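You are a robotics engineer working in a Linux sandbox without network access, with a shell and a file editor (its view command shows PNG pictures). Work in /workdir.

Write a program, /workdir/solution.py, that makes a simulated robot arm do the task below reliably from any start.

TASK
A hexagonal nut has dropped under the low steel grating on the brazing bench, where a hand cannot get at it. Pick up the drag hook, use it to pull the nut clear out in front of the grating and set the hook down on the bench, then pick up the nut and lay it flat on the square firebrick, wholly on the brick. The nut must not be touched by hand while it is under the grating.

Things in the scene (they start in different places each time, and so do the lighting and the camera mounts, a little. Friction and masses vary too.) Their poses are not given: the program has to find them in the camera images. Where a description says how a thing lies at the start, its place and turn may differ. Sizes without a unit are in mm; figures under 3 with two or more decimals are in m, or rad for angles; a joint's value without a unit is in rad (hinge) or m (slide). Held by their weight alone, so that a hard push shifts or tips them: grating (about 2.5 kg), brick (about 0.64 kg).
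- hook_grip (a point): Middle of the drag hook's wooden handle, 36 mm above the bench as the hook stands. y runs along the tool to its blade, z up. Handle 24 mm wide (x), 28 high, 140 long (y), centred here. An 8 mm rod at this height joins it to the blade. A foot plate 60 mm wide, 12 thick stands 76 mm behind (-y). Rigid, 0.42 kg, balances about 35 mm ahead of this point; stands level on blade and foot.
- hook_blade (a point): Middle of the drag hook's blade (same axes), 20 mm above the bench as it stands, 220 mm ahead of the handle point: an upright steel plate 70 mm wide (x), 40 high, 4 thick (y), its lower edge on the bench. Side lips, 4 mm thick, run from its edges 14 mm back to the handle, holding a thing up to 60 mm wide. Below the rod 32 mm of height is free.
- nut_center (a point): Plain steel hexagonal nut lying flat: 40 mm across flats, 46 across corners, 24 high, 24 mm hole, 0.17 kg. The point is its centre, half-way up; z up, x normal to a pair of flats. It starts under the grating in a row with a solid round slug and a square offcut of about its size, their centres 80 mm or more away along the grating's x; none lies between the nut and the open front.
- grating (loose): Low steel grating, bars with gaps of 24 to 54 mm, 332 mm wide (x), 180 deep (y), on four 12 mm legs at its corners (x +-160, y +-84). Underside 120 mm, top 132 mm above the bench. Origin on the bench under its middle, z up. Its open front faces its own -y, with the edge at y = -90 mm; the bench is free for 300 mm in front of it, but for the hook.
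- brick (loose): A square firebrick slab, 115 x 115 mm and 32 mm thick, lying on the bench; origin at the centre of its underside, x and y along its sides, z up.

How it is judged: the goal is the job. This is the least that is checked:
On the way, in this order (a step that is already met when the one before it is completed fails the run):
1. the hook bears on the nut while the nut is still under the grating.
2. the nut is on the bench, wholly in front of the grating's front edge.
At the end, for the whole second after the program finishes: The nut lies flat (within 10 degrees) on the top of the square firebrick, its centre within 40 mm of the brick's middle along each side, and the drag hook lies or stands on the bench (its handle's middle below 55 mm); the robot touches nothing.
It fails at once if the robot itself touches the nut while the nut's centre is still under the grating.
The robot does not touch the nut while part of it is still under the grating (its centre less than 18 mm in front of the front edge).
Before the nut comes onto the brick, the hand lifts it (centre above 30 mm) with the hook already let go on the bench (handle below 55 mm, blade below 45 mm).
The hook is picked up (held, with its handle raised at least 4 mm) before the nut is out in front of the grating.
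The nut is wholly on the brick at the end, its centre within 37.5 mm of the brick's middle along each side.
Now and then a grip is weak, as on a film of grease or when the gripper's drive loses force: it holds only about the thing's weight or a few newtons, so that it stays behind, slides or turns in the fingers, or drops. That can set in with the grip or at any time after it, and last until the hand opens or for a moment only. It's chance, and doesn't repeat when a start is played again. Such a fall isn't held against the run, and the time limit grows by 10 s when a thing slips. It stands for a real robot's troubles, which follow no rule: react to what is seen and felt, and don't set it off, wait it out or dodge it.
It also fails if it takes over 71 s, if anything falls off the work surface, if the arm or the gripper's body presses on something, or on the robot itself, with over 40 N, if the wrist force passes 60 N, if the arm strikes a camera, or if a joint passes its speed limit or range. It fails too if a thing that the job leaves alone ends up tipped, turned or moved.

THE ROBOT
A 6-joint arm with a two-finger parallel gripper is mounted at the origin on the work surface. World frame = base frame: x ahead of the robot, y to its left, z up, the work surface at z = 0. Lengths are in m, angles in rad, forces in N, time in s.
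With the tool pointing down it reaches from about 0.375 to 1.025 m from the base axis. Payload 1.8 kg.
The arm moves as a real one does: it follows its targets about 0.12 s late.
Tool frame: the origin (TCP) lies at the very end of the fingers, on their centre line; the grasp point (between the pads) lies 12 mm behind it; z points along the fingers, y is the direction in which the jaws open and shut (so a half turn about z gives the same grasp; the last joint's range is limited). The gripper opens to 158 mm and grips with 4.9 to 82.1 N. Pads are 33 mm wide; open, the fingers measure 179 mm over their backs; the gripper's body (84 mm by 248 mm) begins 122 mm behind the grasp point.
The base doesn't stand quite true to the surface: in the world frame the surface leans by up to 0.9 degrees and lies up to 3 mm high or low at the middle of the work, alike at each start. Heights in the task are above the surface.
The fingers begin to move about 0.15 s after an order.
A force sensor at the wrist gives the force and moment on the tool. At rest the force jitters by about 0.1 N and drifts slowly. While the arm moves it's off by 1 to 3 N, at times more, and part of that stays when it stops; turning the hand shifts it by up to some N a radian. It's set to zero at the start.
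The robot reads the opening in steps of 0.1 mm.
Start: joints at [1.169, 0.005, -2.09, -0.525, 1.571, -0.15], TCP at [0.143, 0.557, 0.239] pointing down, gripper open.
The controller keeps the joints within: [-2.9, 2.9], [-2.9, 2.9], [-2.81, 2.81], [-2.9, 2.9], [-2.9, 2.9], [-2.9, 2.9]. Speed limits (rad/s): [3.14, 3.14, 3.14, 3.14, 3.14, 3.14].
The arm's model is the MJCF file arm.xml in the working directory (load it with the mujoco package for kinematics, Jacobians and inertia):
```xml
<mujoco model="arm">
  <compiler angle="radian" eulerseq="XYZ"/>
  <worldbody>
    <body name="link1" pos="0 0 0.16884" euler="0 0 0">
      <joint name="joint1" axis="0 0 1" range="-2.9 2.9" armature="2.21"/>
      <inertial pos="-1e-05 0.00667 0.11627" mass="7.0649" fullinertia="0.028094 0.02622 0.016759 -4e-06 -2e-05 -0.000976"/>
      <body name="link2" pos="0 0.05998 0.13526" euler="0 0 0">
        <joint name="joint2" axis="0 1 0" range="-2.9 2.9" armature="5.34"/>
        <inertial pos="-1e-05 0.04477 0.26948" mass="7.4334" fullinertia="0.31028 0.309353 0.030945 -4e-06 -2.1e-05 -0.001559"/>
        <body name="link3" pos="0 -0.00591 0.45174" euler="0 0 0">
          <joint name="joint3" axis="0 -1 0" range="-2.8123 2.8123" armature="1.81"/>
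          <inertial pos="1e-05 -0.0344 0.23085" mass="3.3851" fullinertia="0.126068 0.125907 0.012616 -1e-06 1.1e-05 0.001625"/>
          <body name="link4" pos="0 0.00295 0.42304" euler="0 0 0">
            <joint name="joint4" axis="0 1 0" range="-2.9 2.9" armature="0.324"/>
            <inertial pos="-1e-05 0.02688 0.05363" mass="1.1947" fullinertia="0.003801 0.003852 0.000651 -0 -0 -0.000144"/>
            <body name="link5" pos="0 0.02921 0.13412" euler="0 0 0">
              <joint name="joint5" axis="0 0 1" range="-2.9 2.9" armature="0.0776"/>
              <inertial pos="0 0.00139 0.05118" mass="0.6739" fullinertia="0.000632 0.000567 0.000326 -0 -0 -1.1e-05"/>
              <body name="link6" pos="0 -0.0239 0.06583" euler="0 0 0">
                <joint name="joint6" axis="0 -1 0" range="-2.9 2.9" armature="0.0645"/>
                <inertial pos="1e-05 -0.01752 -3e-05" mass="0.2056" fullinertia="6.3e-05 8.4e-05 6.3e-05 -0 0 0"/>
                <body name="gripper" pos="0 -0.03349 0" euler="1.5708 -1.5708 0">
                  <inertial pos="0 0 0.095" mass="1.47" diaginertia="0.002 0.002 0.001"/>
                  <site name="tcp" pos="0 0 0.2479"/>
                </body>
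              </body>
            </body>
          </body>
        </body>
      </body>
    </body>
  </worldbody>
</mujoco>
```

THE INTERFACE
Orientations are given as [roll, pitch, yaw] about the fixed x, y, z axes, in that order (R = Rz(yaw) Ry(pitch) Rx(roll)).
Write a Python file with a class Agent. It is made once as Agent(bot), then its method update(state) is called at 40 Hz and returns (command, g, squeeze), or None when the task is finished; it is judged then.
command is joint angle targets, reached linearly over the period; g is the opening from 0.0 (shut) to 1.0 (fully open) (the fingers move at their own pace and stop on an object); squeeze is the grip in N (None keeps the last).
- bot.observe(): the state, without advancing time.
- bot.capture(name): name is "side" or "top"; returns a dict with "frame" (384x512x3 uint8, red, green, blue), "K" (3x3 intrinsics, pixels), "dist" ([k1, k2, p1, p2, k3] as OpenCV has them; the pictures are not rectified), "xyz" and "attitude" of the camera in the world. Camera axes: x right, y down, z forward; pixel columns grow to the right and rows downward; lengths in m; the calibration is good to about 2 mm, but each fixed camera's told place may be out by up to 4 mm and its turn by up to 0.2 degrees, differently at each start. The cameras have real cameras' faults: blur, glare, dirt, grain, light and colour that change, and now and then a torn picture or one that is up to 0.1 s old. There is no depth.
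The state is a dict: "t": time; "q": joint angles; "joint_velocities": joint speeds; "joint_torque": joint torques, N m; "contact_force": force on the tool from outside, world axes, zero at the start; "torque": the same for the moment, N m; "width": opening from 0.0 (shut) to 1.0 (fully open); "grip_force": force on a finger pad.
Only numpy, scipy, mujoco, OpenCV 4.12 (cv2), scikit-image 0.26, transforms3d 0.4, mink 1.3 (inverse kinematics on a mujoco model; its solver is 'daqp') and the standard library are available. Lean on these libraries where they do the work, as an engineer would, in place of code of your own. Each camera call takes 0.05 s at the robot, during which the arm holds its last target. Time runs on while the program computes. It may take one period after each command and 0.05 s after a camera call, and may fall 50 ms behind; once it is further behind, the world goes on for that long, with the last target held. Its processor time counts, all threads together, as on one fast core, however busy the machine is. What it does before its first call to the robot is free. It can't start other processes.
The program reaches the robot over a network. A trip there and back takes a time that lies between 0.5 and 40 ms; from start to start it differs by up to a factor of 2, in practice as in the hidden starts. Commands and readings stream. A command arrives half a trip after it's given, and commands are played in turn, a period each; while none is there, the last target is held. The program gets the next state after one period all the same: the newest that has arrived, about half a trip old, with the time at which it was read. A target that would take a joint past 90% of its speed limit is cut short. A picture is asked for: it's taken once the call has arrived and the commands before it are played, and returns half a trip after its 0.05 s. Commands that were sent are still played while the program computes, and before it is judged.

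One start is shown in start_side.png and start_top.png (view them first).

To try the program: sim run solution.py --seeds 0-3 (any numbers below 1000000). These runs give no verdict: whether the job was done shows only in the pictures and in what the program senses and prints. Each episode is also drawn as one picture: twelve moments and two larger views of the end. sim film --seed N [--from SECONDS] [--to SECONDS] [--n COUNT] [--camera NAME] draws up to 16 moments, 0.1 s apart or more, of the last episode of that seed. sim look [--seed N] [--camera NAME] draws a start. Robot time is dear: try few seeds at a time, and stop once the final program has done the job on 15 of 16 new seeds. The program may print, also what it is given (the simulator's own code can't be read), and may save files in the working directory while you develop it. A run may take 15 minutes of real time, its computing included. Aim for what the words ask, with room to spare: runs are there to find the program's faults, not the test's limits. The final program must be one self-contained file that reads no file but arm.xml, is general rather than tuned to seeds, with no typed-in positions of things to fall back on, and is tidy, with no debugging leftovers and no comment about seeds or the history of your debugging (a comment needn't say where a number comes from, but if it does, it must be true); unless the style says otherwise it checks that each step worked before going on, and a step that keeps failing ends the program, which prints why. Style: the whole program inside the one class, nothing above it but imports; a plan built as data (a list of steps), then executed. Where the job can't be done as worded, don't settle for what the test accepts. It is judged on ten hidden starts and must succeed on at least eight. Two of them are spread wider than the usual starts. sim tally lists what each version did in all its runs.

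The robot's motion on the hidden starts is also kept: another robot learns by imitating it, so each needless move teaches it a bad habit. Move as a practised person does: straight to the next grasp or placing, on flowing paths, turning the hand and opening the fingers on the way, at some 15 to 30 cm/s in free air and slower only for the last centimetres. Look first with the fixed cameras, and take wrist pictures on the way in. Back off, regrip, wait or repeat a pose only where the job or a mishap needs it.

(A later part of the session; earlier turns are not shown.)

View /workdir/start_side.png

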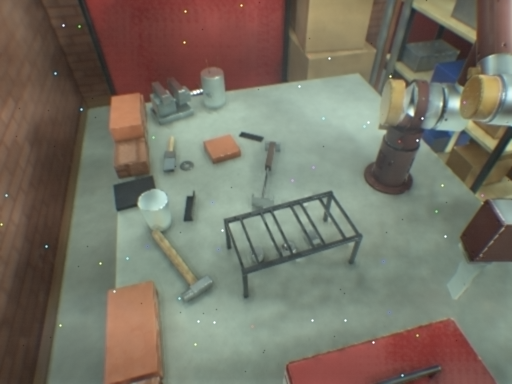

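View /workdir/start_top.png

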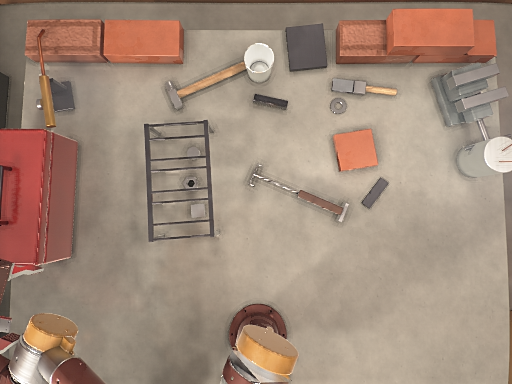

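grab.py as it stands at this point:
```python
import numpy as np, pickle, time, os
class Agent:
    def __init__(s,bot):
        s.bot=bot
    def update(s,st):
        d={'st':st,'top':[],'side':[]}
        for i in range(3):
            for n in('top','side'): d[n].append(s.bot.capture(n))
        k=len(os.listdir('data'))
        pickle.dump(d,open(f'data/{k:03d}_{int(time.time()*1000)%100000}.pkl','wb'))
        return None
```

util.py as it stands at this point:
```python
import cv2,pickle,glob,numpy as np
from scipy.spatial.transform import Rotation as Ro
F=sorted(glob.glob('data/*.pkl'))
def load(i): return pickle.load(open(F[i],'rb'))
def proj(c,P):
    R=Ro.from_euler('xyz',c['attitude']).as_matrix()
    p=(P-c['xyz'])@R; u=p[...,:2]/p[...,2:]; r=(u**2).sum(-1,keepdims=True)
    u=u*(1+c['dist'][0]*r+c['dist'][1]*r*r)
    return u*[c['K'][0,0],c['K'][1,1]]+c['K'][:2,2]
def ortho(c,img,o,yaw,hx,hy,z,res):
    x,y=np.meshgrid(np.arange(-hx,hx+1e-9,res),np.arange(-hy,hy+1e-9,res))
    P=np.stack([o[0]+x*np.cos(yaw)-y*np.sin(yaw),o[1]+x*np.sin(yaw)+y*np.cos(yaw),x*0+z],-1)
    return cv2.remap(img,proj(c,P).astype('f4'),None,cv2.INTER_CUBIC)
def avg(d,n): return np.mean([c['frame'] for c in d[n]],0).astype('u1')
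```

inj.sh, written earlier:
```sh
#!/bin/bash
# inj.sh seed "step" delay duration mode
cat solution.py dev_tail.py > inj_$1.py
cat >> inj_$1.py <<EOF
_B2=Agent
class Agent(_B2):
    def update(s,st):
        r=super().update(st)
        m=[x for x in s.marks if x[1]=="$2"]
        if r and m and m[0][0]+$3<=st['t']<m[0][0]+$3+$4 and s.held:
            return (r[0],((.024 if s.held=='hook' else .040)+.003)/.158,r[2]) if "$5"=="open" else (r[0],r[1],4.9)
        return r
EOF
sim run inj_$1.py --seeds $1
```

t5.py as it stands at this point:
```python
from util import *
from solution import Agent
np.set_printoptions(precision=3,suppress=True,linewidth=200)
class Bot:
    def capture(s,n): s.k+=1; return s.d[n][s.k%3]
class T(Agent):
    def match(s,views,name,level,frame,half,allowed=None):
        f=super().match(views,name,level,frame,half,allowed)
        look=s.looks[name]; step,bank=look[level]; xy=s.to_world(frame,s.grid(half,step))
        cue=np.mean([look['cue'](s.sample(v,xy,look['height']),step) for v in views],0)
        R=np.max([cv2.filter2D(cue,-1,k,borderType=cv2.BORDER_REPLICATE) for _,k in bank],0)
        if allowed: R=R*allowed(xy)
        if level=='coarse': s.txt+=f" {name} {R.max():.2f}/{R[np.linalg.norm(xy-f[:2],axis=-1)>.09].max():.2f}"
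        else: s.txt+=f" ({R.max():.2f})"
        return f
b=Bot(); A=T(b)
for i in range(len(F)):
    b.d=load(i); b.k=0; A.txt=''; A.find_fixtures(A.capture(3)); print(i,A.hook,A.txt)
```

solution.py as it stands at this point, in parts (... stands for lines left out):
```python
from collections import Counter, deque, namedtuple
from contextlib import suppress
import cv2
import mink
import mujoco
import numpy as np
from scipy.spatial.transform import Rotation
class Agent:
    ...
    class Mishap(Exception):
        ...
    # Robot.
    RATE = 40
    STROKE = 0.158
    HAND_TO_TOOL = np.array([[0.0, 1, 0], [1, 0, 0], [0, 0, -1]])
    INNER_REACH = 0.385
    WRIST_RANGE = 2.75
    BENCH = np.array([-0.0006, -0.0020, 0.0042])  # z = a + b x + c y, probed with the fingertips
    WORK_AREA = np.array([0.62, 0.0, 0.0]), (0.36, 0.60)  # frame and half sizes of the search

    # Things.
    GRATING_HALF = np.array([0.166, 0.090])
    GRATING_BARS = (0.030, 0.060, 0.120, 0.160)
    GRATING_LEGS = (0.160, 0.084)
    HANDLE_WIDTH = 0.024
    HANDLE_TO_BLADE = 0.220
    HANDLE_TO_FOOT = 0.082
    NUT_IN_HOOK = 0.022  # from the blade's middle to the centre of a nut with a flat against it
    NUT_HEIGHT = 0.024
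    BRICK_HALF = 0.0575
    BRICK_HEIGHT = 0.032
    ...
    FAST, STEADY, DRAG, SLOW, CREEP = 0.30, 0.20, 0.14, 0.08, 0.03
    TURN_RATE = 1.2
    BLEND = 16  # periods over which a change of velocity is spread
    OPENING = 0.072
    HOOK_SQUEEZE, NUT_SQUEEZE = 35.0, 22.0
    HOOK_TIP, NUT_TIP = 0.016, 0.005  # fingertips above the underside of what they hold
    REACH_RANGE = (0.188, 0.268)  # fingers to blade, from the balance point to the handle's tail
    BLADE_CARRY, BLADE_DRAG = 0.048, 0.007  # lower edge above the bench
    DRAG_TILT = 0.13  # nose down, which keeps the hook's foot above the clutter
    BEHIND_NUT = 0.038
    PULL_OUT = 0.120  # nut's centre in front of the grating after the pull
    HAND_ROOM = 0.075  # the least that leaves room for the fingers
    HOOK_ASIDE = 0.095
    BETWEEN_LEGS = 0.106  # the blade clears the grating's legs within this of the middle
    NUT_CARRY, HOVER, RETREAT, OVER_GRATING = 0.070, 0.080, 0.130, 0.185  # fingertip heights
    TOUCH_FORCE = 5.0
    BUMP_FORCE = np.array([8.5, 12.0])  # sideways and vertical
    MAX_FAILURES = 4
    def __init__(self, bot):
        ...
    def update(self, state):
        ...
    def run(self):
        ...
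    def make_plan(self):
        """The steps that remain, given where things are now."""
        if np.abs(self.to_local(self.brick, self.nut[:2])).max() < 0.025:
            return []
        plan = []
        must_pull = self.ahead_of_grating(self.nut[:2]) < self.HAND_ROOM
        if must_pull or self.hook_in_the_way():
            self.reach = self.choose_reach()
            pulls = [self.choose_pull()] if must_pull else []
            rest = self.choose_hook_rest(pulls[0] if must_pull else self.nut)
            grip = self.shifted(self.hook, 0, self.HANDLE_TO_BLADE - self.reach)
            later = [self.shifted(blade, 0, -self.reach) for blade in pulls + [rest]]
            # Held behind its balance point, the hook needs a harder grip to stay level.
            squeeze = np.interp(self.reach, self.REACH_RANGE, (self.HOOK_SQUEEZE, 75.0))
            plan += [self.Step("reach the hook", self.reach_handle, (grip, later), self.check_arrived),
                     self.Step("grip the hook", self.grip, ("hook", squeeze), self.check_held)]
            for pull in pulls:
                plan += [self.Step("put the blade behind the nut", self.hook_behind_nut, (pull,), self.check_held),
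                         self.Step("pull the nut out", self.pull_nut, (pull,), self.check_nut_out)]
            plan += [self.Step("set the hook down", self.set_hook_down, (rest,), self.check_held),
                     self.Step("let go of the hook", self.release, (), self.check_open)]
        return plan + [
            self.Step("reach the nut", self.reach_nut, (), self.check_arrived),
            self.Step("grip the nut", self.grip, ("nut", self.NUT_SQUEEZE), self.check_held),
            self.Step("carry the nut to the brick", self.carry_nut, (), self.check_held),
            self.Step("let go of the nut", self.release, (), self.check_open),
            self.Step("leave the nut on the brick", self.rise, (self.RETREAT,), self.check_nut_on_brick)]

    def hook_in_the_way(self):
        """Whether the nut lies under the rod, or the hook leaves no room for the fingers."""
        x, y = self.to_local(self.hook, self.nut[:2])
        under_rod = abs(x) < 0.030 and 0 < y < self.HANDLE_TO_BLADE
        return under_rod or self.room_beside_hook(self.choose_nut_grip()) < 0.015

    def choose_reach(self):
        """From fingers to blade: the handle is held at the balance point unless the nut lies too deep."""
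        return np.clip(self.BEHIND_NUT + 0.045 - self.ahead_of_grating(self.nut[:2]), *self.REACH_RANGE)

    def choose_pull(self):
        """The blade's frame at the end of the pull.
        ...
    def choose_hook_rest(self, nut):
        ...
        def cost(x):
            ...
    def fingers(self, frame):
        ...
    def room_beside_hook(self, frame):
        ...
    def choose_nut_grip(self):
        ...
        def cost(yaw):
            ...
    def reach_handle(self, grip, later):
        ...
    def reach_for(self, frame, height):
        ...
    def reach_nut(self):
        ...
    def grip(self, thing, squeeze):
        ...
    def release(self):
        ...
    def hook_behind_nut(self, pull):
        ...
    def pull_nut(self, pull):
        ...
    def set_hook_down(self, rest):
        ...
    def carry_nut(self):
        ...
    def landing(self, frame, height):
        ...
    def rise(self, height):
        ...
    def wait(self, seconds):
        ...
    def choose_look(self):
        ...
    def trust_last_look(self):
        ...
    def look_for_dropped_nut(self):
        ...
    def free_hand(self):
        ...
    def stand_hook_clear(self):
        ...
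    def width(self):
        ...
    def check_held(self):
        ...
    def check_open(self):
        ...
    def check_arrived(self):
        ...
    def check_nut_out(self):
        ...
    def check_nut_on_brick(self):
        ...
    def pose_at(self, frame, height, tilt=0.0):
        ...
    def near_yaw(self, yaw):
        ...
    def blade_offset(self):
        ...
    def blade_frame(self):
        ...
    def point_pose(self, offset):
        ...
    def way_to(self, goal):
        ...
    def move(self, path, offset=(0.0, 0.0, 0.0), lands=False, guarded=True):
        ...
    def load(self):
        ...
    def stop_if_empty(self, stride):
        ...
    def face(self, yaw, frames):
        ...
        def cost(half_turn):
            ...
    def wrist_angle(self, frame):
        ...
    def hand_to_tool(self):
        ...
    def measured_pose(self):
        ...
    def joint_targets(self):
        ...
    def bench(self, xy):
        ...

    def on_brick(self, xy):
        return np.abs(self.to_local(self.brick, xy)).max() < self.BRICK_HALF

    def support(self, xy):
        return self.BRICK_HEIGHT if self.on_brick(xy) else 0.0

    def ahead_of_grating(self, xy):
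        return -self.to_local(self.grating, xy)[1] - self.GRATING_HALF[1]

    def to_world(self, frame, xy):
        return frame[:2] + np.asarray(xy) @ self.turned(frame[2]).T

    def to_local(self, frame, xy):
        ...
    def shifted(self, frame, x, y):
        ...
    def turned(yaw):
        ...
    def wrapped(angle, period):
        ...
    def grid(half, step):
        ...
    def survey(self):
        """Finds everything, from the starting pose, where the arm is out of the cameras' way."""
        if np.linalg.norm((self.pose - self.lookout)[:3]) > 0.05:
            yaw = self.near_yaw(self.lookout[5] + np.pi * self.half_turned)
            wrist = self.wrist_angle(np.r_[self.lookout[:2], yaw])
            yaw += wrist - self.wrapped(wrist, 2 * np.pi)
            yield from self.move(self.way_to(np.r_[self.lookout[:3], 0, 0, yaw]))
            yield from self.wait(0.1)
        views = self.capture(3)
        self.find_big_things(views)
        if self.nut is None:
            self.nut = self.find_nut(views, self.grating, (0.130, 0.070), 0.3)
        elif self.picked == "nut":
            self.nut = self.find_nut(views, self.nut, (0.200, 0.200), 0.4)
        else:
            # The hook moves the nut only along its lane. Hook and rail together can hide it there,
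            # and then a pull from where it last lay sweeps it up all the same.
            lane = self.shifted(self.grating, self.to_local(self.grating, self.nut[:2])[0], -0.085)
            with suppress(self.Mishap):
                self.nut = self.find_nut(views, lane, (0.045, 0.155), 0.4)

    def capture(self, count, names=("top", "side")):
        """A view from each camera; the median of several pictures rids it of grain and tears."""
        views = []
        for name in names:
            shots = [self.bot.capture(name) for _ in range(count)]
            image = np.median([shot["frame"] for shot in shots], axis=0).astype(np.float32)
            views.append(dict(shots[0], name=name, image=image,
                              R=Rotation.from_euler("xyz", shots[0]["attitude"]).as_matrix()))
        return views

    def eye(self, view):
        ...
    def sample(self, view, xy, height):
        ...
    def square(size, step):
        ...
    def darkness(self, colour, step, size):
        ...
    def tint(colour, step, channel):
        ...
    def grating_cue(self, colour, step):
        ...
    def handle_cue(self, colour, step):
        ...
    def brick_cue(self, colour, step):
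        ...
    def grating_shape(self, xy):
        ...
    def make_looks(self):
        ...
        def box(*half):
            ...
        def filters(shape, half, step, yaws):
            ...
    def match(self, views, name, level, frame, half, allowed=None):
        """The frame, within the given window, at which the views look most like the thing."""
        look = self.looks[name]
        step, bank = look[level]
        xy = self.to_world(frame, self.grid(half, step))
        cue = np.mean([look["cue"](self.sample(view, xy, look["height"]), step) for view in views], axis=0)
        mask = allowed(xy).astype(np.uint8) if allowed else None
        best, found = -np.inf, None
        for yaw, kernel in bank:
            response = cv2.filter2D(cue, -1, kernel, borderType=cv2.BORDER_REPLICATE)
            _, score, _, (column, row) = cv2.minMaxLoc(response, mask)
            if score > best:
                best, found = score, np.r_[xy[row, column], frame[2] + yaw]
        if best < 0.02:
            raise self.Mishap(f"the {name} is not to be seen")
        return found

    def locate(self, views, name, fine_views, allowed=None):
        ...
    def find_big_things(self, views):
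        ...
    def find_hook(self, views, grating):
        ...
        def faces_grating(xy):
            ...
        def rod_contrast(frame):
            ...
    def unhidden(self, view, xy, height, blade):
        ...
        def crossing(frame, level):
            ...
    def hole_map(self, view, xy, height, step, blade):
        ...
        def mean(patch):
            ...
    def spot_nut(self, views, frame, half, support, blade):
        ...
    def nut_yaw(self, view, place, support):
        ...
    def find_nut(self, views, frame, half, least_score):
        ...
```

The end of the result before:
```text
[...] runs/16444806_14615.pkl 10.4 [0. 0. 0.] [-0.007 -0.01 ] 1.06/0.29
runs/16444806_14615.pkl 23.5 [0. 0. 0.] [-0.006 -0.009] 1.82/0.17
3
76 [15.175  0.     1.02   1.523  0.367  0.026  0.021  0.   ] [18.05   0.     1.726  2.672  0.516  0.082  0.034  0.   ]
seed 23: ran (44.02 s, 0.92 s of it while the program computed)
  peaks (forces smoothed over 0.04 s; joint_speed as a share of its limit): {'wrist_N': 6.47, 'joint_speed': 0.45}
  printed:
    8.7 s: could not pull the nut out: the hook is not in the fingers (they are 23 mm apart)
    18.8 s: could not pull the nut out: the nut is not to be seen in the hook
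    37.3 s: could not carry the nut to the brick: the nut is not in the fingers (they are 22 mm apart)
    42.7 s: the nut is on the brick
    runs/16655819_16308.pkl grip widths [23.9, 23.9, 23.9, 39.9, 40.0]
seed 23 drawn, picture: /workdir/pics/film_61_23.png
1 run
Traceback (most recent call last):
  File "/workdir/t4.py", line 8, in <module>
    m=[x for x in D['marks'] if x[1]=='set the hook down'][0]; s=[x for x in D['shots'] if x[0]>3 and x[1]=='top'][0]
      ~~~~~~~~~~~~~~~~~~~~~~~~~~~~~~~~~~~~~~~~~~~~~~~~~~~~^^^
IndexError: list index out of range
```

```bash
cd /workdir; python - <<'E'
s=open('solution.py').read()
def rep(a,b):
    global s
    assert s.count(a)==1,(s.count(a),a); s=s.replace(a,b)
def sub(a,z,b):
    global s
    i=s.index(a); j=s.index(z,i); s=s[:i]+b+s[j:]
sub("            # The hook moves the nut only along","    def capture",'''            self.follow_nut(views)

    def follow_nut(self, views):
        """Looks for the nut along its lane after a mishap with the hook.

        Hook and grating together can hide the nut. It then counts as where it last lay,
        since a pull from there sweeps it up all the same.
        """
        lane = self.shifted(self.grating, self.to_local(self.grating, self.nut[:2])[0], -0.085)
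        with suppress(self.Mishap):
            found = self.find_nut(views, lane, (0.045, 0.155), 0.4)
            part_way = self.ahead_of_grating(self.nut[:2]) < self.ahead_of_grating(found[:2]) < self.HAND_ROOM
            if not (part_way and self.under_rod(found[:2])):
                self.nut = found

''')
sub("    def hook_in_the_way","    def choose_reach",'''    def hook_in_the_way(self):
        return self.under_rod(self.nut[:2]) or self.room_beside_hook(self.choose_nut_grip()) < 0.015

''')
rep("    def ahead_of_grating(",'''    def under_rod(self, xy):
        x, y = self.to_local(self.hook, xy)
        return abs(x) < 0.030 and 0 < y < self.HANDLE_TO_BLADE

    def ahead_of_grating(''')
open('solution.py','w').write(s)
E
awk 'length>120' solution.py; ./inj.sh 23 "pull the nut out" 0.35 0.3 open; sim run solution.py --seeds 200-207 | grep -v drawn
```

```text
seed 23: ran (28.76 s, 0.59 s of it while the program computed)
  peaks (forces smoothed over 0.04 s; joint_speed as a share of its limit): {'wrist_N': 6.47, 'joint_speed': 0.46}
  printed:
    8.7 s: could not pull the nut out: the hook is not in the fingers (they are 23 mm apart)
    27.4 s: the nut is on the brick
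    runs/16716485_17937.pkl grip widths [23.9, 23.9, 40.0]
seed 23 drawn, picture: /workdir/pics/film_62_23.png
1 run
seed 200: ran (18.29 s, 0.38 s of it while the program computed)
  peaks (forces smoothed over 0.04 s; joint_speed as a share of its limit): {'wrist_N': 6.56, 'joint_speed': 0.48}
  printed:
    16.9 s: the nut is on the brick
seed 201: ran (18.9 s, 0.22 s of it while the program computed)
  peaks (forces smoothed over 0.04 s; joint_speed as a share of its limit): {'wrist_N': 6.42, 'joint_speed': 0.46}
  printed:
    17.6 s: the nut is on the brick
seed 202: ran (19.53 s, 0.3 s of it while the program computed)
  peaks (forces smoothed over 0.04 s; joint_speed as a share of its limit): {'wrist_N': 6.95, 'joint_speed': 0.54}
  printed:
    18.2 s: the nut is on the brick
seed 203: ran (19.4 s, 0.24 s of it while the program computed)
  peaks (forces smoothed over 0.04 s; joint_speed as a share of its limit): {'wrist_N': 13.0, 'joint_speed': 0.45}
  printed:
    18.1 s: the nut is on the brick
seed 204: ran (19.62 s, 0.28 s of it while the program computed)
  peaks (forces smoothed over 0.04 s; joint_speed as a share of its limit): {'wrist_N': 6.52, 'joint_speed': 0.46}
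  printed:
    18.3 s: the nut is on the brick
seed 205: stopped at 4.33 s: the force at the wrist passed 60 N (4.33 s, 0.55 s of it while the program computed)
  peaks (forces smoothed over 0.04 s; joint_speed as a share of its limit): {'wrist_N': 67.39, 'joint_speed': 0.67}
  printed:
    1.6 s: could not reach the hook: the hand bumped into something (10 N)
seed 206: ran (20.19 s, 0.28 s of it while the program computed)
  peaks (forces smoothed over 0.04 s; joint_speed as a share of its limit): {'wrist_N': 6.36, 'joint_speed': 0.47}
  printed:
    13.5 s: could not carry the nut to the brick: the nut is not in the fingers (they are 33 mm apart)
    18.8 s: the nut is on the brick
seed 207: ran (18.97 s, 0.32 s of it while the program computed)
  peaks (forces smoothed over 0.04 s; joint_speed as a share of its limit): {'wrist_N': 6.08, 'joint_speed': 0.49}
  printed:
    17.6 s: the nut is on the brick
8 run
```

```bash
cd /workdir; sim film --seed 205 --from 0.8 --to 4.3 --n 16; ls -t pics | head -12
```

```text
picture: /workdir/pics/part_0_205.png
part_0_205.png
film_70_207.png
film_70_206.png
film_70_205.png
film_70_204.png
film_70_203.png
film_70_202.png
film_70_201.png
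film_70_200.png
film_62_23.png
film_61_23.png
film_60_20.png
```

View /workdir/pics/part_0_205.png

View /workdir/pics/film_70_205.png

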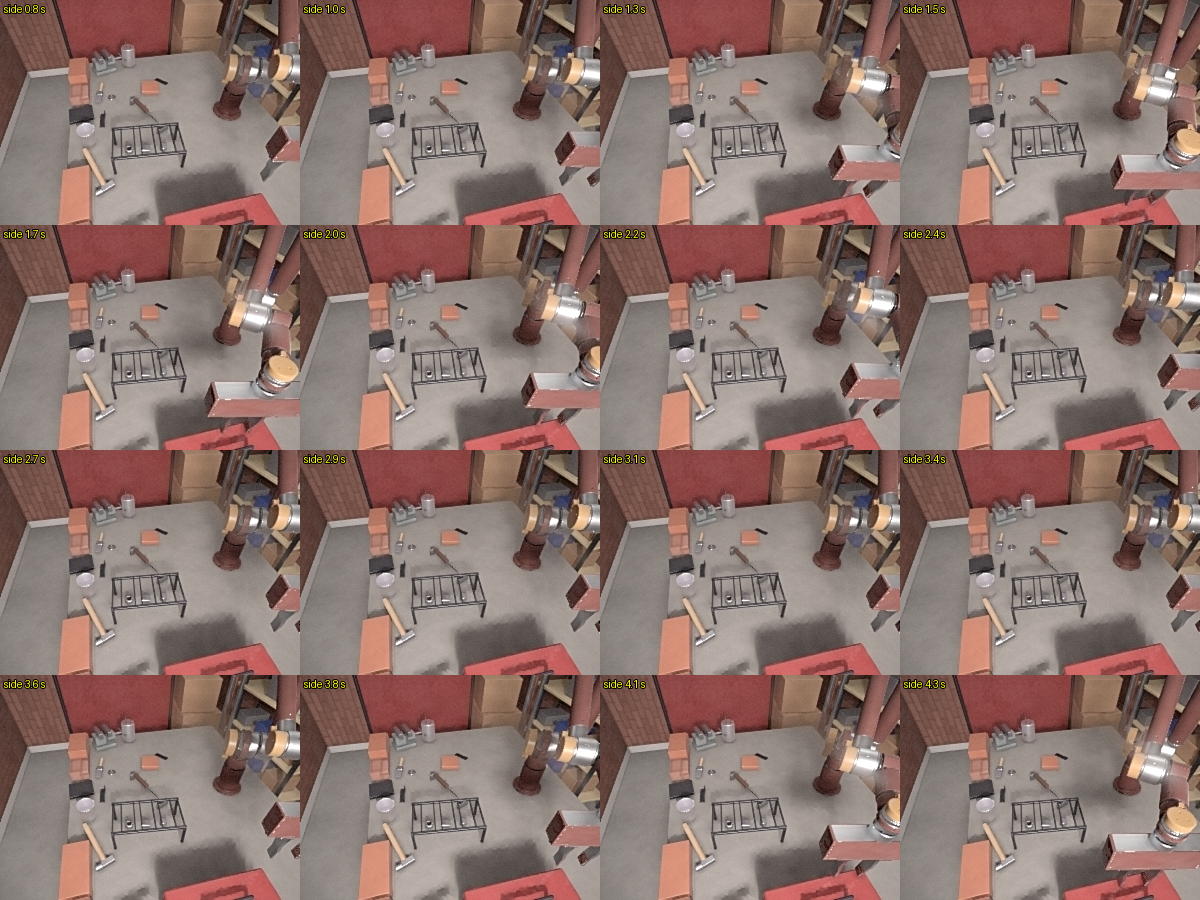

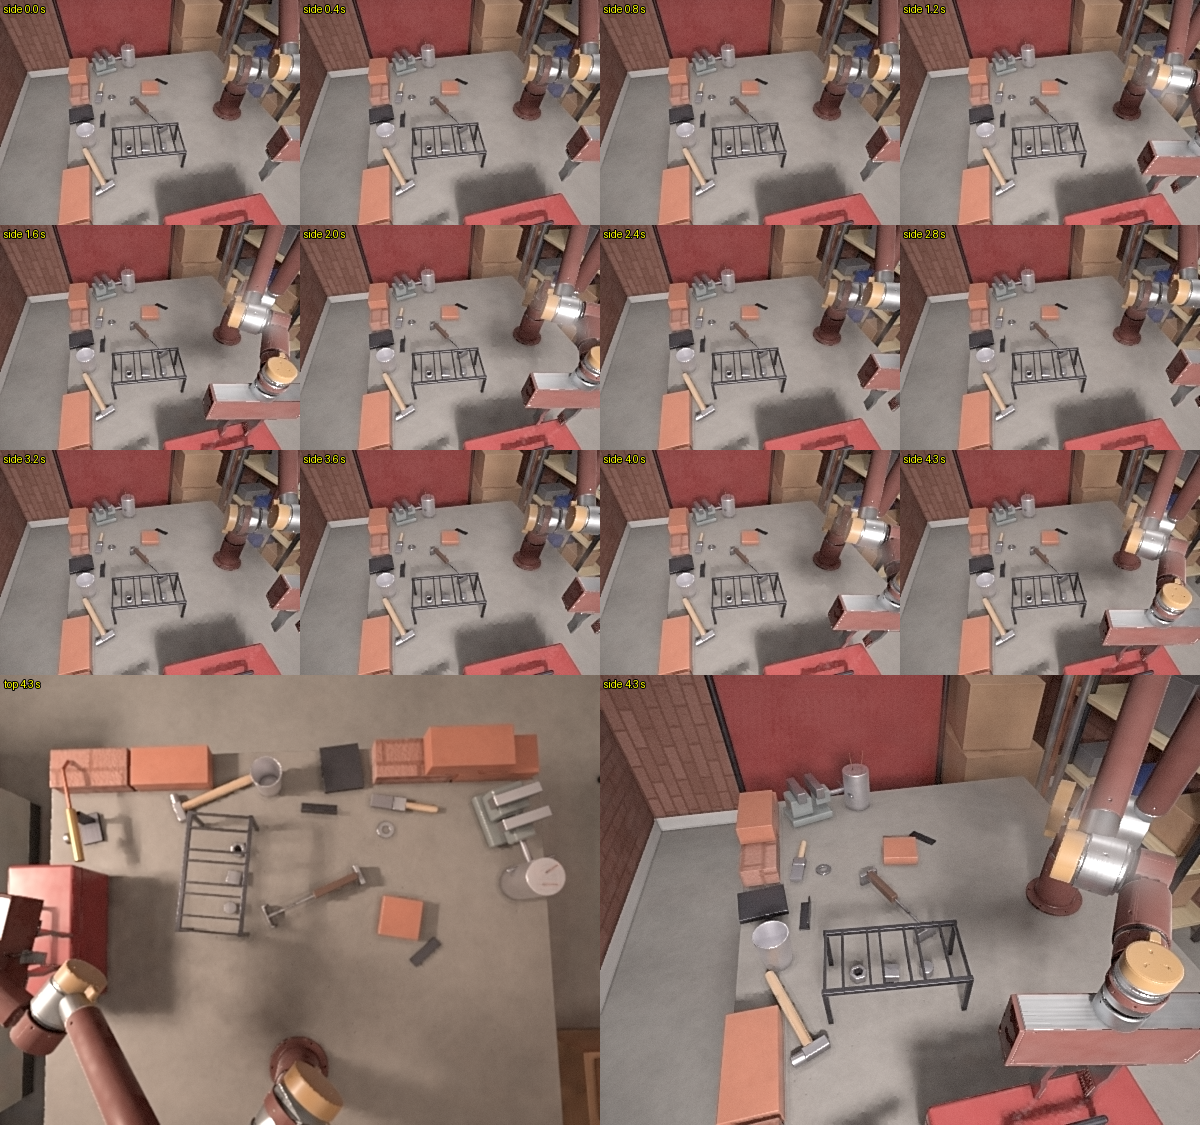

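```bash
cd /workdir; sim run grab.py --seeds 205 | grep -c ran; sim run grab.py --seeds 300-339 | grep -c ran; python t5.py | tail -n +25; python - <<'E'
from util import *
from solution import Agent
class Bot:
    def capture(s,n): s.k+=1; return s.d[n][s.k%3]
b=Bot(); A=Agent(b); r=[]
b.d=load(24); b.k=0; vs=A.capture(3); xy=A.to_world(A.WORK_AREA[0],A.grid((.36,.6),.005))
for v in vs:
    c=A.sample(v,xy,.046); r+=[np.exp(c)-15,np.dstack([A.handle_cue(c,.005)*1200]*3)]
cv2.imwrite('/tmp/o.png',cv2.resize(np.hstack(r),None,fx=3,fy=3).clip(0,255).astype('u1')[:,:,::-1])
E
```

View /tmp/o.png

```text
1
40
Traceback (most recent call last):
  File "/workdir/t5.py", line 18, in <module>
    b.d=load(i); b.k=0; A.txt=''; A.find_fixtures(A.capture(3)); print(i,A.hook,A.txt)
                                  ^^^^^^^^^^^^^^^
AttributeError: 'T' object has no attribute 'find_fixtures'
```

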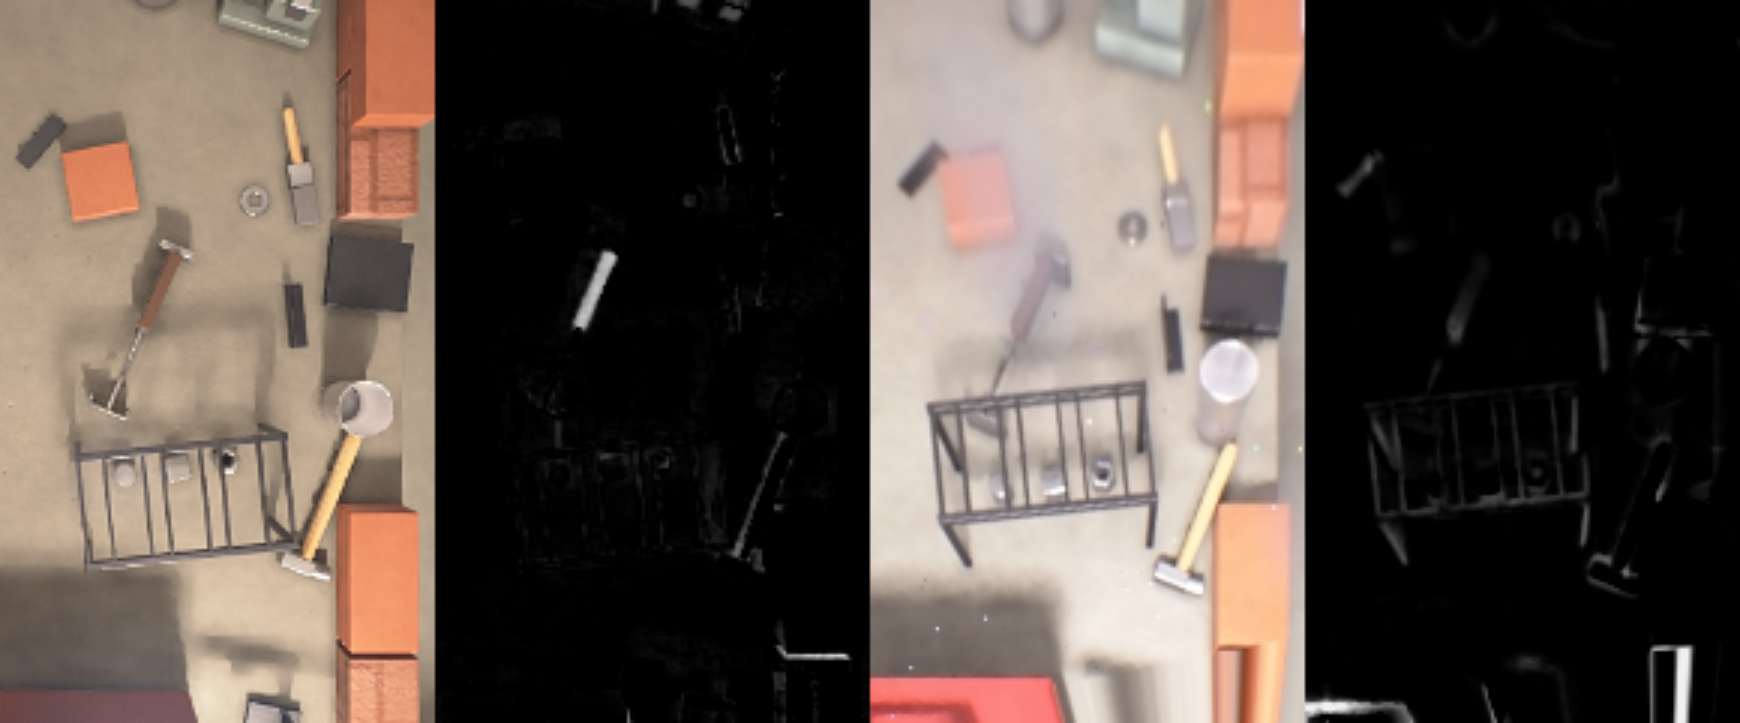

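```bash
cd /workdir; python - <<'E'
s=open('solution.py').read()
def rep(a,b):
    global s
    assert s.count(a)==1,(s.count(a),a); s=s.replace(a,b)
rep('''        cue = np.mean([look["cue"](self.sample(view, xy, look["height"]), step) for view in views], axis=0)
        mask = allowed(xy).astype(np.uint8) if allowed else None
''','''        # The geometric mean favours what all the views show at the same place.
        cues = [look["cue"](self.sample(view, xy, look["height"]), step) + 0.01 for view in views]
        cue = np.exp(np.log(cues).mean(axis=0)) - 0.01
        mask = (np.abs(self.to_local(frame, xy)) < np.subtract(half, min(look["half"]))).all(axis=-1)
        mask = (mask & allowed(xy) if allowed else mask).astype(np.uint8)
''')
rep("if best < 0.02:","if best < 0.03:")
rep("(0.36, 0.60)","(0.38, 0.64)"); rep("np.array([0.62, 0.0, 0.0])","np.array([0.58, -0.04, 0.0])")
open('solution.py','w').write(s)
t=open('t5.py').read()
t=t.replace("cue=np.mean([look['cue'](s.sample(v,xy,look['height']),step) for v in views],0)","cue=np.exp(np.log([look['cue'](s.sample(v,xy,look['height']),step)+.01 for v in views]).mean(0))-.01")
t=t.replace("        if allowed:","        R=R*(np.abs(s.to_local(frame,xy))<np.subtract(half,min(look['half']))).all(-1)\n        if allowed:")
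t=t.replace("A.find_fixtures(A.capture(3)); print(i,A.hook,A.txt)","vs=A.capture(3); A.find_big_things(vs); sc,p=A.spot_nut(vs,A.grating,(.13,.07),0,A.shifted(A.hook,0,.22)); print(i,A.txt,f'nut {sc:.2f}',A.to_local(A.grating,p),A.to_local(A.grating,A.hook[:2]),f'{A.wrapped(A.hook[2]-A.grating[2],6.283):.2f}',A.brick[:2]); ims.append(draw(vs[0],p))")
t=t.replace("b=Bot(); A=T(b)",'''b=Bot(); A=T(b); ims=[]
def draw(v,p):
    im=v['image'].astype('u1').copy(); c=dict(v,xyz=A.eye(v))
    for fr,P,z in((A.grating,[[-.166,-.09],[.166,-.09],[.166,.09],[-.166,.09]],.13),(A.hook,[[0,-.07],[0,.22],[.035,.22],[-.035,.22],[0,.22]],.04),(A.brick,.0575*np.array([[1,1],[1,-1],[-1,-1],[-1,1]]),.03),(np.r_[p,0],.025*np.array([[1,1],[1,-1],[-1,-1],[-1,1]]),.022)):
        W=A.to_world(fr,P); cv2.polylines(im,[proj(c,np.c_[W,np.full(len(W),z)]).round().astype('i4')],True,(0,255,0))
    return im[55:255,70:440]''')
t+='''
ims=ims[24:]+[ims[0]*0]*1
cv2.imwrite('/tmp/o.png',np.vstack([np.hstack(ims[i:i+6]) for i in range(0,42,6)])[:,:,::-1])
'''
open('t5.py','w').write(t)
E
python t5.py | sed 's/grating//;s/brick/b/;s/hook/h/'
```

View /tmp/o.png

```text
0   0.21/0.10 (0.24) (0.17) b 0.28/0.10 (0.32) h 0.12/0.03 (0.15) nut 1.02 [ 0.086 -0.021] [ 0.003 -0.36 ] 0.06 [ 0.595 -0.394]
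1   0.14/0.09 (0.17) (0.20) b 0.32/0.10 (0.37) h 0.10/0.03 (0.10) nut 1.00 [ 0.002 -0.033] [ 0.096 -0.316] 0.20 [ 0.522 -0.397]
2   0.19/0.12 (0.19) (0.21) b 0.28/0.10 (0.33) h 0.10/0.03 (0.13) nut 1.72 [ 0.002 -0.021] [-0.007 -0.536] -0.27 [ 0.405 -0.382]
3   0.20/0.12 (0.25) (0.25) b 0.30/0.09 (0.33) h 0.14/0.04 (0.17) nut 1.24 [ 0.089 -0.021] [-0.    -0.355] -0.16 [ 0.63 -0.33]
4   0.20/0.11 (0.18) (0.27) b 0.20/0.07 (0.26) h 0.10/0.03 (0.12) nut 1.36 [-0.005 -0.008] [-0.013 -0.437] 0.21 [ 0.528 -0.395]
5   0.19/0.09 (0.15) (0.25) b 0.29/0.11 (0.33) h 0.10/0.03 (0.12) nut 2.08 [-0.091 -0.01 ] [ 0.153 -0.388] -0.21 [ 0.418 -0.36 ]
6   0.25/0.14 (0.29) (0.24) b 0.30/0.10 (0.35) h 0.07/0.03 (0.10) nut 1.01 [-0.088 -0.039] [-0.009 -0.513] 0.14 [ 0.41  -0.397]
7   0.21/0.11 (0.23) (0.24) b 0.31/0.09 (0.36) h 0.14/0.04 (0.17) nut 1.46 [ 0.087 -0.027] [ 0.064 -0.352] -0.24 [ 0.57  -0.373]
8   0.17/0.09 (0.16) (0.25) b 0.20/0.07 (0.16) h 0.14/0.04 (0.16) nut 1.07 [-0.087 -0.011] [-0.045 -0.337] 0.17 [ 0.458 -0.395]
9   0.21/0.10 (0.25) (0.19) b 0.26/0.10 (0.31) h 0.13/0.04 (0.16) nut 1.04 [-0.006 -0.025] [-0.041 -0.416] 0.27 [ 0.468 -0.374]
10   0.14/0.08 (0.25) (0.11) b 0.31/0.09 (0.38) h 0.11/0.03 (0.16) nut 0.88 [ 0.09  -0.037] [ 0.032 -0.32 ] 0.14 [ 0.606 -0.366]
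11   0.09/0.06 (0.11) (0.17) b 0.18/0.06 (0.13) h 0.08/0.02 (0.07) nut 0.74 [ 0.091 -0.029] [ 0.052 -0.467] -0.14 [ 0.436 -0.455]
12   0.20/0.12 (0.24) (0.26) b 0.28/0.09 (0.33) h 0.06/0.02 (0.09) nut 1.37 [-0.09  -0.031] [ 0.125 -0.372] 0.50 [ 0.608 -0.235]
13   0.14/0.08 (0.13) (0.23) b 0.26/0.08 (0.29) h 0.13/0.03 (0.15) nut 0.69 [-0.092 -0.009] [ 0.026 -0.398] 0.38 [ 0.543 -0.341]
14   0.18/0.11 (0.18) (0.27) b 0.30/0.08 (0.35) h 0.08/0.02 (0.11) nut 0.90 [ 0.001 -0.021] [ 0.057 -0.423] -0.12 [ 0.499 -0.302]
15   0.22/0.14 (0.20) (0.27) b 0.31/0.09 (0.39) h 0.07/0.02 (0.16) nut 1.43 [ 0.002 -0.009] [ 0.038 -0.412] 0.07 [ 0.457 -0.375]
16   0.16/0.11 (0.21) (0.26) b 0.29/0.10 (0.33) h 0.13/0.03 (0.15) nut 0.77 [-0.087 -0.039] [-0.015 -0.391] 0.58 [ 0.493 -0.315]
17   0.21/0.10 (0.29) (0.18) b 0.28/0.10 (0.31) h 0.09/0.02 (0.11) nut 0.83 [-0.004 -0.032] [-0.087 -0.366] -0.43 [ 0.627 -0.228]
18   0.21/0.12 (0.24) (0.23) b 0.23/0.06 (0.22) h 0.13/0.04 (0.16) nut 0.90 [ 0.094 -0.012] [ 0.059 -0.311] 0.10 [ 0.494 -0.399]
19   0.17/0.10 (0.21) (0.22) b 0.31/0.10 (0.34) h 0.10/0.03 (0.13) nut 1.59 [-0.005 -0.008] [-0.129 -0.501] -0.34 [ 0.508 -0.31 ]
20   0.15/0.09 (0.13) (0.22) b 0.31/0.08 (0.36) h 0.14/0.03 (0.16) nut 1.38 [-0.088 -0.007] [-0.031 -0.408] 0.17 [ 0.55  -0.325]
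21   0.11/0.06 (0.22) (0.19) b 0.31/0.09 (0.37) h 0.13/0.03 (0.16) nut 0.71 [ 0.096 -0.017] [-0.027 -0.357] -0.07 [ 0.569 -0.309]
22   0.20/0.12 (0.22) (0.25) b 0.27/0.10 (0.31) h 0.09/0.03 (0.11) nut 1.66 [ 0.    -0.022] [-0.04  -0.387] -0.15 [ 0.404 -0.429]
23   0.16/0.09 (0.16) (0.22) b 0.33/0.08 (0.37) h 0.12/0.04 (0.15) nut 1.79 [-0.001 -0.031] [-0.035 -0.511] -0.41 [ 0.61 -0.24]
24   0.18/0.10 (0.24) (0.18) b 0.20/0.08 (0.32) h 0.04/0.04 (0.13) nut 1.37 [ 0.089 -0.033] [ 0.    -0.334] 0.50 [ 0.427 -0.305]
25   0.14/0.09 (0.15) (0.24) b 0.31/0.10 (0.34) h 0.12/0.03 (0.14) nut 0.63 [ 0.085 -0.012] [ 0.022 -0.493] 0.08 [ 0.415 -0.327]
26   0.20/0.12 (0.21) (0.20) b 0.29/0.10 (0.33) h 0.12/0.03 (0.14) nut 1.13 [ 0.09  -0.039] [-0.114 -0.434] -0.24 [ 0.581 -0.348]
27   0.14/0.08 (0.22) (0.15) b 0.29/0.09 (0.32) h 0.11/0.03 (0.15) nut 1.44 [-0.088 -0.021] [-0.028 -0.503] 0.12 [ 0.66  -0.268]
28   0.13/0.09 (0.20) (0.16) b 0.31/0.10 (0.37) h 0.12/0.03 (0.16) nut 1.39 [-0.004 -0.037] [ 0.135 -0.394] 0.26 [ 0.425 -0.362]
29   0.14/0.07 (0.18) (0.17) b 0.32/0.09 (0.35) h 0.12/0.04 (0.15) nut 0.60 [ 0.088 -0.033] [-0.039 -0.343] -0.24 [ 0.595 -0.243]
30   0.21/0.10 (0.27) (0.24) b 0.32/0.12 (0.38) h 0.14/0.04 (0.17) nut 1.28 [ 0.087 -0.036] [ 0.035 -0.35 ] -0.10 [ 0.52  -0.488]
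31   0.22/0.12 (0.25) (0.23) b 0.26/0.08 (0.33) h 0.09/0.02 (0.14) nut 0.93 [-0.003 -0.029] [-0.051 -0.419] -0.15 [ 0.532 -0.337]
32   0.21/0.12 (0.18) (0.26) b 0.28/0.10 (0.31) h 0.11/0.04 (0.14) nut 1.51 [-0.086 -0.01 ] [-0.017 -0.369] -0.25 [ 0.478 -0.412]
33   0.17/0.09 (0.19) (0.23) b 0.30/0.10 (0.35) h 0.14/0.04 (0.17) nut 1.12 [-0.092 -0.036] [-0.017 -0.319] -0.16 [ 0.503 -0.338]
34   0.15/0.08 (0.24) (0.26) b 0.26/0.07 (0.29) h 0.10/0.03 (0.12) nut 1.36 [-0.094 -0.014] [ 0.076 -0.439] 0.09 [ 0.515 -0.434]
35   0.17/0.10 (0.24) (0.21) b 0.31/0.10 (0.35) h 0.11/0.03 (0.13) nut 1.26 [-0.094 -0.015] [-0.037 -0.294] -0.45 [ 0.659 -0.239]
36   0.15/0.08 (0.20) (0.20) b 0.28/0.08 (0.32) h 0.09/0.02 (0.12) nut 0.82 [ 0.09 -0.03] [-0.052 -0.338] 0.39 [ 0.598 -0.375]
37   0.16/0.09 (0.15) (0.20) b 0.29/0.12 (0.36) h 0.11/0.03 (0.15) nut 0.91 [ 0.088 -0.027] [ 0.053 -0.409] 0.21 [ 0.565 -0.375]
38   0.11/0.05 (0.14) (0.12) b 0.27/0.06 (0.32) h 0.08/0.03 (0.10) nut 1.25 [-0.088 -0.026] [ 0.068 -0.398] 0.16 [ 0.658 -0.262]
39   0.10/0.06 (0.16) (0.24) b 0.27/0.09 (0.31) h 0.12/0.03 (0.15) nut 1.81 [ 0.005 -0.018] [-0.065 -0.553] -0.17 [ 0.513 -0.44 ]
40   0.15/0.09 (0.21) (0.18) b 0.32/0.12 (0.39) h 0.11/0.03 (0.16) nut 1.44 [-0.09  -0.033] [-0.08  -0.567] -0.44 [ 0.589 -0.347]
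41   0.16/0.08 (0.15) (0.24) b 0.32/0.08 (0.37) h 0.10/0.03 (0.13) nut 1.36 [ 0.001 -0.016] [-0.118 -0.531] 0.10 [ 0.655 -0.242]
42   0.18/0.11 (0.26) (0.14) b 0.30/0.12 (0.35) h 0.11/0.03 (0.16) nut 1.32 [ 0.091 -0.037] [ 0.028 -0.345] -0.07 [ 0.416 -0.377]
43   0.16/0.09 (0.21) (0.21) b 0.24/0.11 (0.23) h 0.11/0.04 (0.14) nut 1.11 [ 0.003 -0.021] [ 0.119 -0.423] 0.01 [ 0.421 -0.276]
44   0.23/0.12 (0.23) (0.25) b 0.29/0.09 (0.34) h 0.09/0.03 (0.11) nut 1.69 [ 0.094 -0.032] [ 0.067 -0.486] -0.38 [ 0.633 -0.237]
45   0.21/0.12 (0.26) (0.27) b 0.25/0.08 (0.26) h 0.09/0.03 (0.10) nut 0.51 [ 0.002 -0.012] [-0.155 -0.384] -0.30 [ 0.493 -0.447]
46   0.12/0.06 (0.14) (0.19) b 0.26/0.10 (0.30) h 0.12/0.03 (0.15) nut 1.21 [ 0.091 -0.024] [-0.007 -0.497] -0.46 [ 0.434 -0.423]
47   0.19/0.11 (0.22) (0.23) b 0.29/0.10 (0.34) h 0.14/0.04 (0.17) nut 0.98 [-0.088 -0.029] [ 0.001 -0.493] -0.24 [ 0.595 -0.4  ]
48   0.19/0.09 (0.26) (0.16) b 0.25/0.09 (0.27) h 0.11/0.03 (0.14) nut 1.29 [-0.006 -0.027] [ 0.126 -0.341] 0.06 [ 0.64 -0.27]
49   0.23/0.12 (0.26) (0.20) b 0.30/0.10 (0.35) h 0.10/0.03 (0.13) nut 0.74 [ 0.086 -0.032] [-0.01  -0.313] -0.13 [ 0.507 -0.452]
50   0.13/0.10 (0.27) (0.22) b 0.27/0.10 (0.34) h 0.08/0.02 (0.11) nut 1.07 [ 0.003 -0.029] [ 0.036 -0.406] 0.27 [ 0.445 -0.38 ]
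51   0.19/0.11 (0.20) (0.17) b 0.28/0.08 (0.35) h 0.11/0.03 (0.16) nut 1.23 [-0.091 -0.018] [ 0.073 -0.422] -0.17 [ 0.61  -0.317]
52   0.21/0.11 (0.23) (0.23) b 0.29/0.12 (0.34) h 0.14/0.04 (0.17) nut 1.18 [-0.096 -0.021] [-0.038 -0.507] -0.25 [ 0.511 -0.449]
53   0.16/0.09 (0.28) (0.21) b 0.30/0.11 (0.35) h 0.10/0.02 (0.13) nut 0.76 [ 0.09  -0.025] [-0.061 -0.412] 0.17 [ 0.583 -0.375]
54   0.10/0.06 (0.18) (0.19) b 0.32/0.12 (0.37) h 0.13/0.03 (0.16) nut 0.93 [-0.091 -0.018] [-0.095 -0.364] 0.38 [ 0.573 -0.272]
55   0.20/0.11 (0.23) (0.22) b 0.32/0.09 (0.37) h 0.15/0.04 (0.17) nut 1.36 [ 0.092 -0.021] [ 0.024 -0.319] 0.03 [ 0.478 -0.375]
56   0.12/0.06 (0.26) (0.11) b 0.31/0.10 (0.36) h 0.06/0.01 (0.17) nut 1.59 [-0.09  -0.033] [ 0.023 -0.339] 0.25 [ 0.49  -0.373]
57   0.18/0.10 (0.25) (0.18) b 0.31/0.11 (0.36) h 0.12/0.03 (0.17) nut 1.68 [-0.095 -0.03 ] [-0.062 -0.564] -0.00 [ 0.663 -0.233]
58   0.18/0.10 (0.20) (0.20) b 0.29/0.11 (0.35) h 0.13/0.03 (0.16) nut 0.81 [ 0.087 -0.012] [ 0.025 -0.48 ] -0.44 [ 0.623 -0.261]
59   0.21/0.11 (0.23) (0.18) b 0.29/0.10 (0.34) h 0.11/0.03 (0.14) nut 1.11 [ 0.087 -0.017] [ 0.036 -0.3  ] -0.03 [ 0.427 -0.435]
60   0.19/0.12 (0.21) (0.27) b 0.29/0.09 (0.34) h 0.14/0.04 (0.17) nut 0.69 [-0.087 -0.029] [-0.001 -0.455] -0.06 [ 0.613 -0.287]
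61   0.16/0.08 (0.13) (0.24) b 0.26/0.09 (0.28) h 0.08/0.03 (0.07) nut 0.62 [ 0.092 -0.014] [-0.037 -0.476] -0.40 [ 0.492 -0.43 ]
62   0.18/0.11 (0.21) (0.23) b 0.29/0.10 (0.33) h 0.12/0.03 (0.14) nut 0.88 [ 0.092 -0.034] [ 0.028 -0.416] -0.02 [ 0.423 -0.417]
63   0.19/0.10 (0.26) (0.14) b 0.27/0.10 (0.34) h 0.08/0.02 (0.09) nut 1.10 [-0.087 -0.033] [-0.19  -0.333] -0.60 [ 0.571 -0.399]
64   0.13/0.08 (0.12) (0.22) b 0.27/0.10 (0.29) h 0.16/0.04 (0.18) nut 1.06 [ 0.093 -0.006] [ 0.01  -0.434] -0.07 [ 0.463 -0.272]
```

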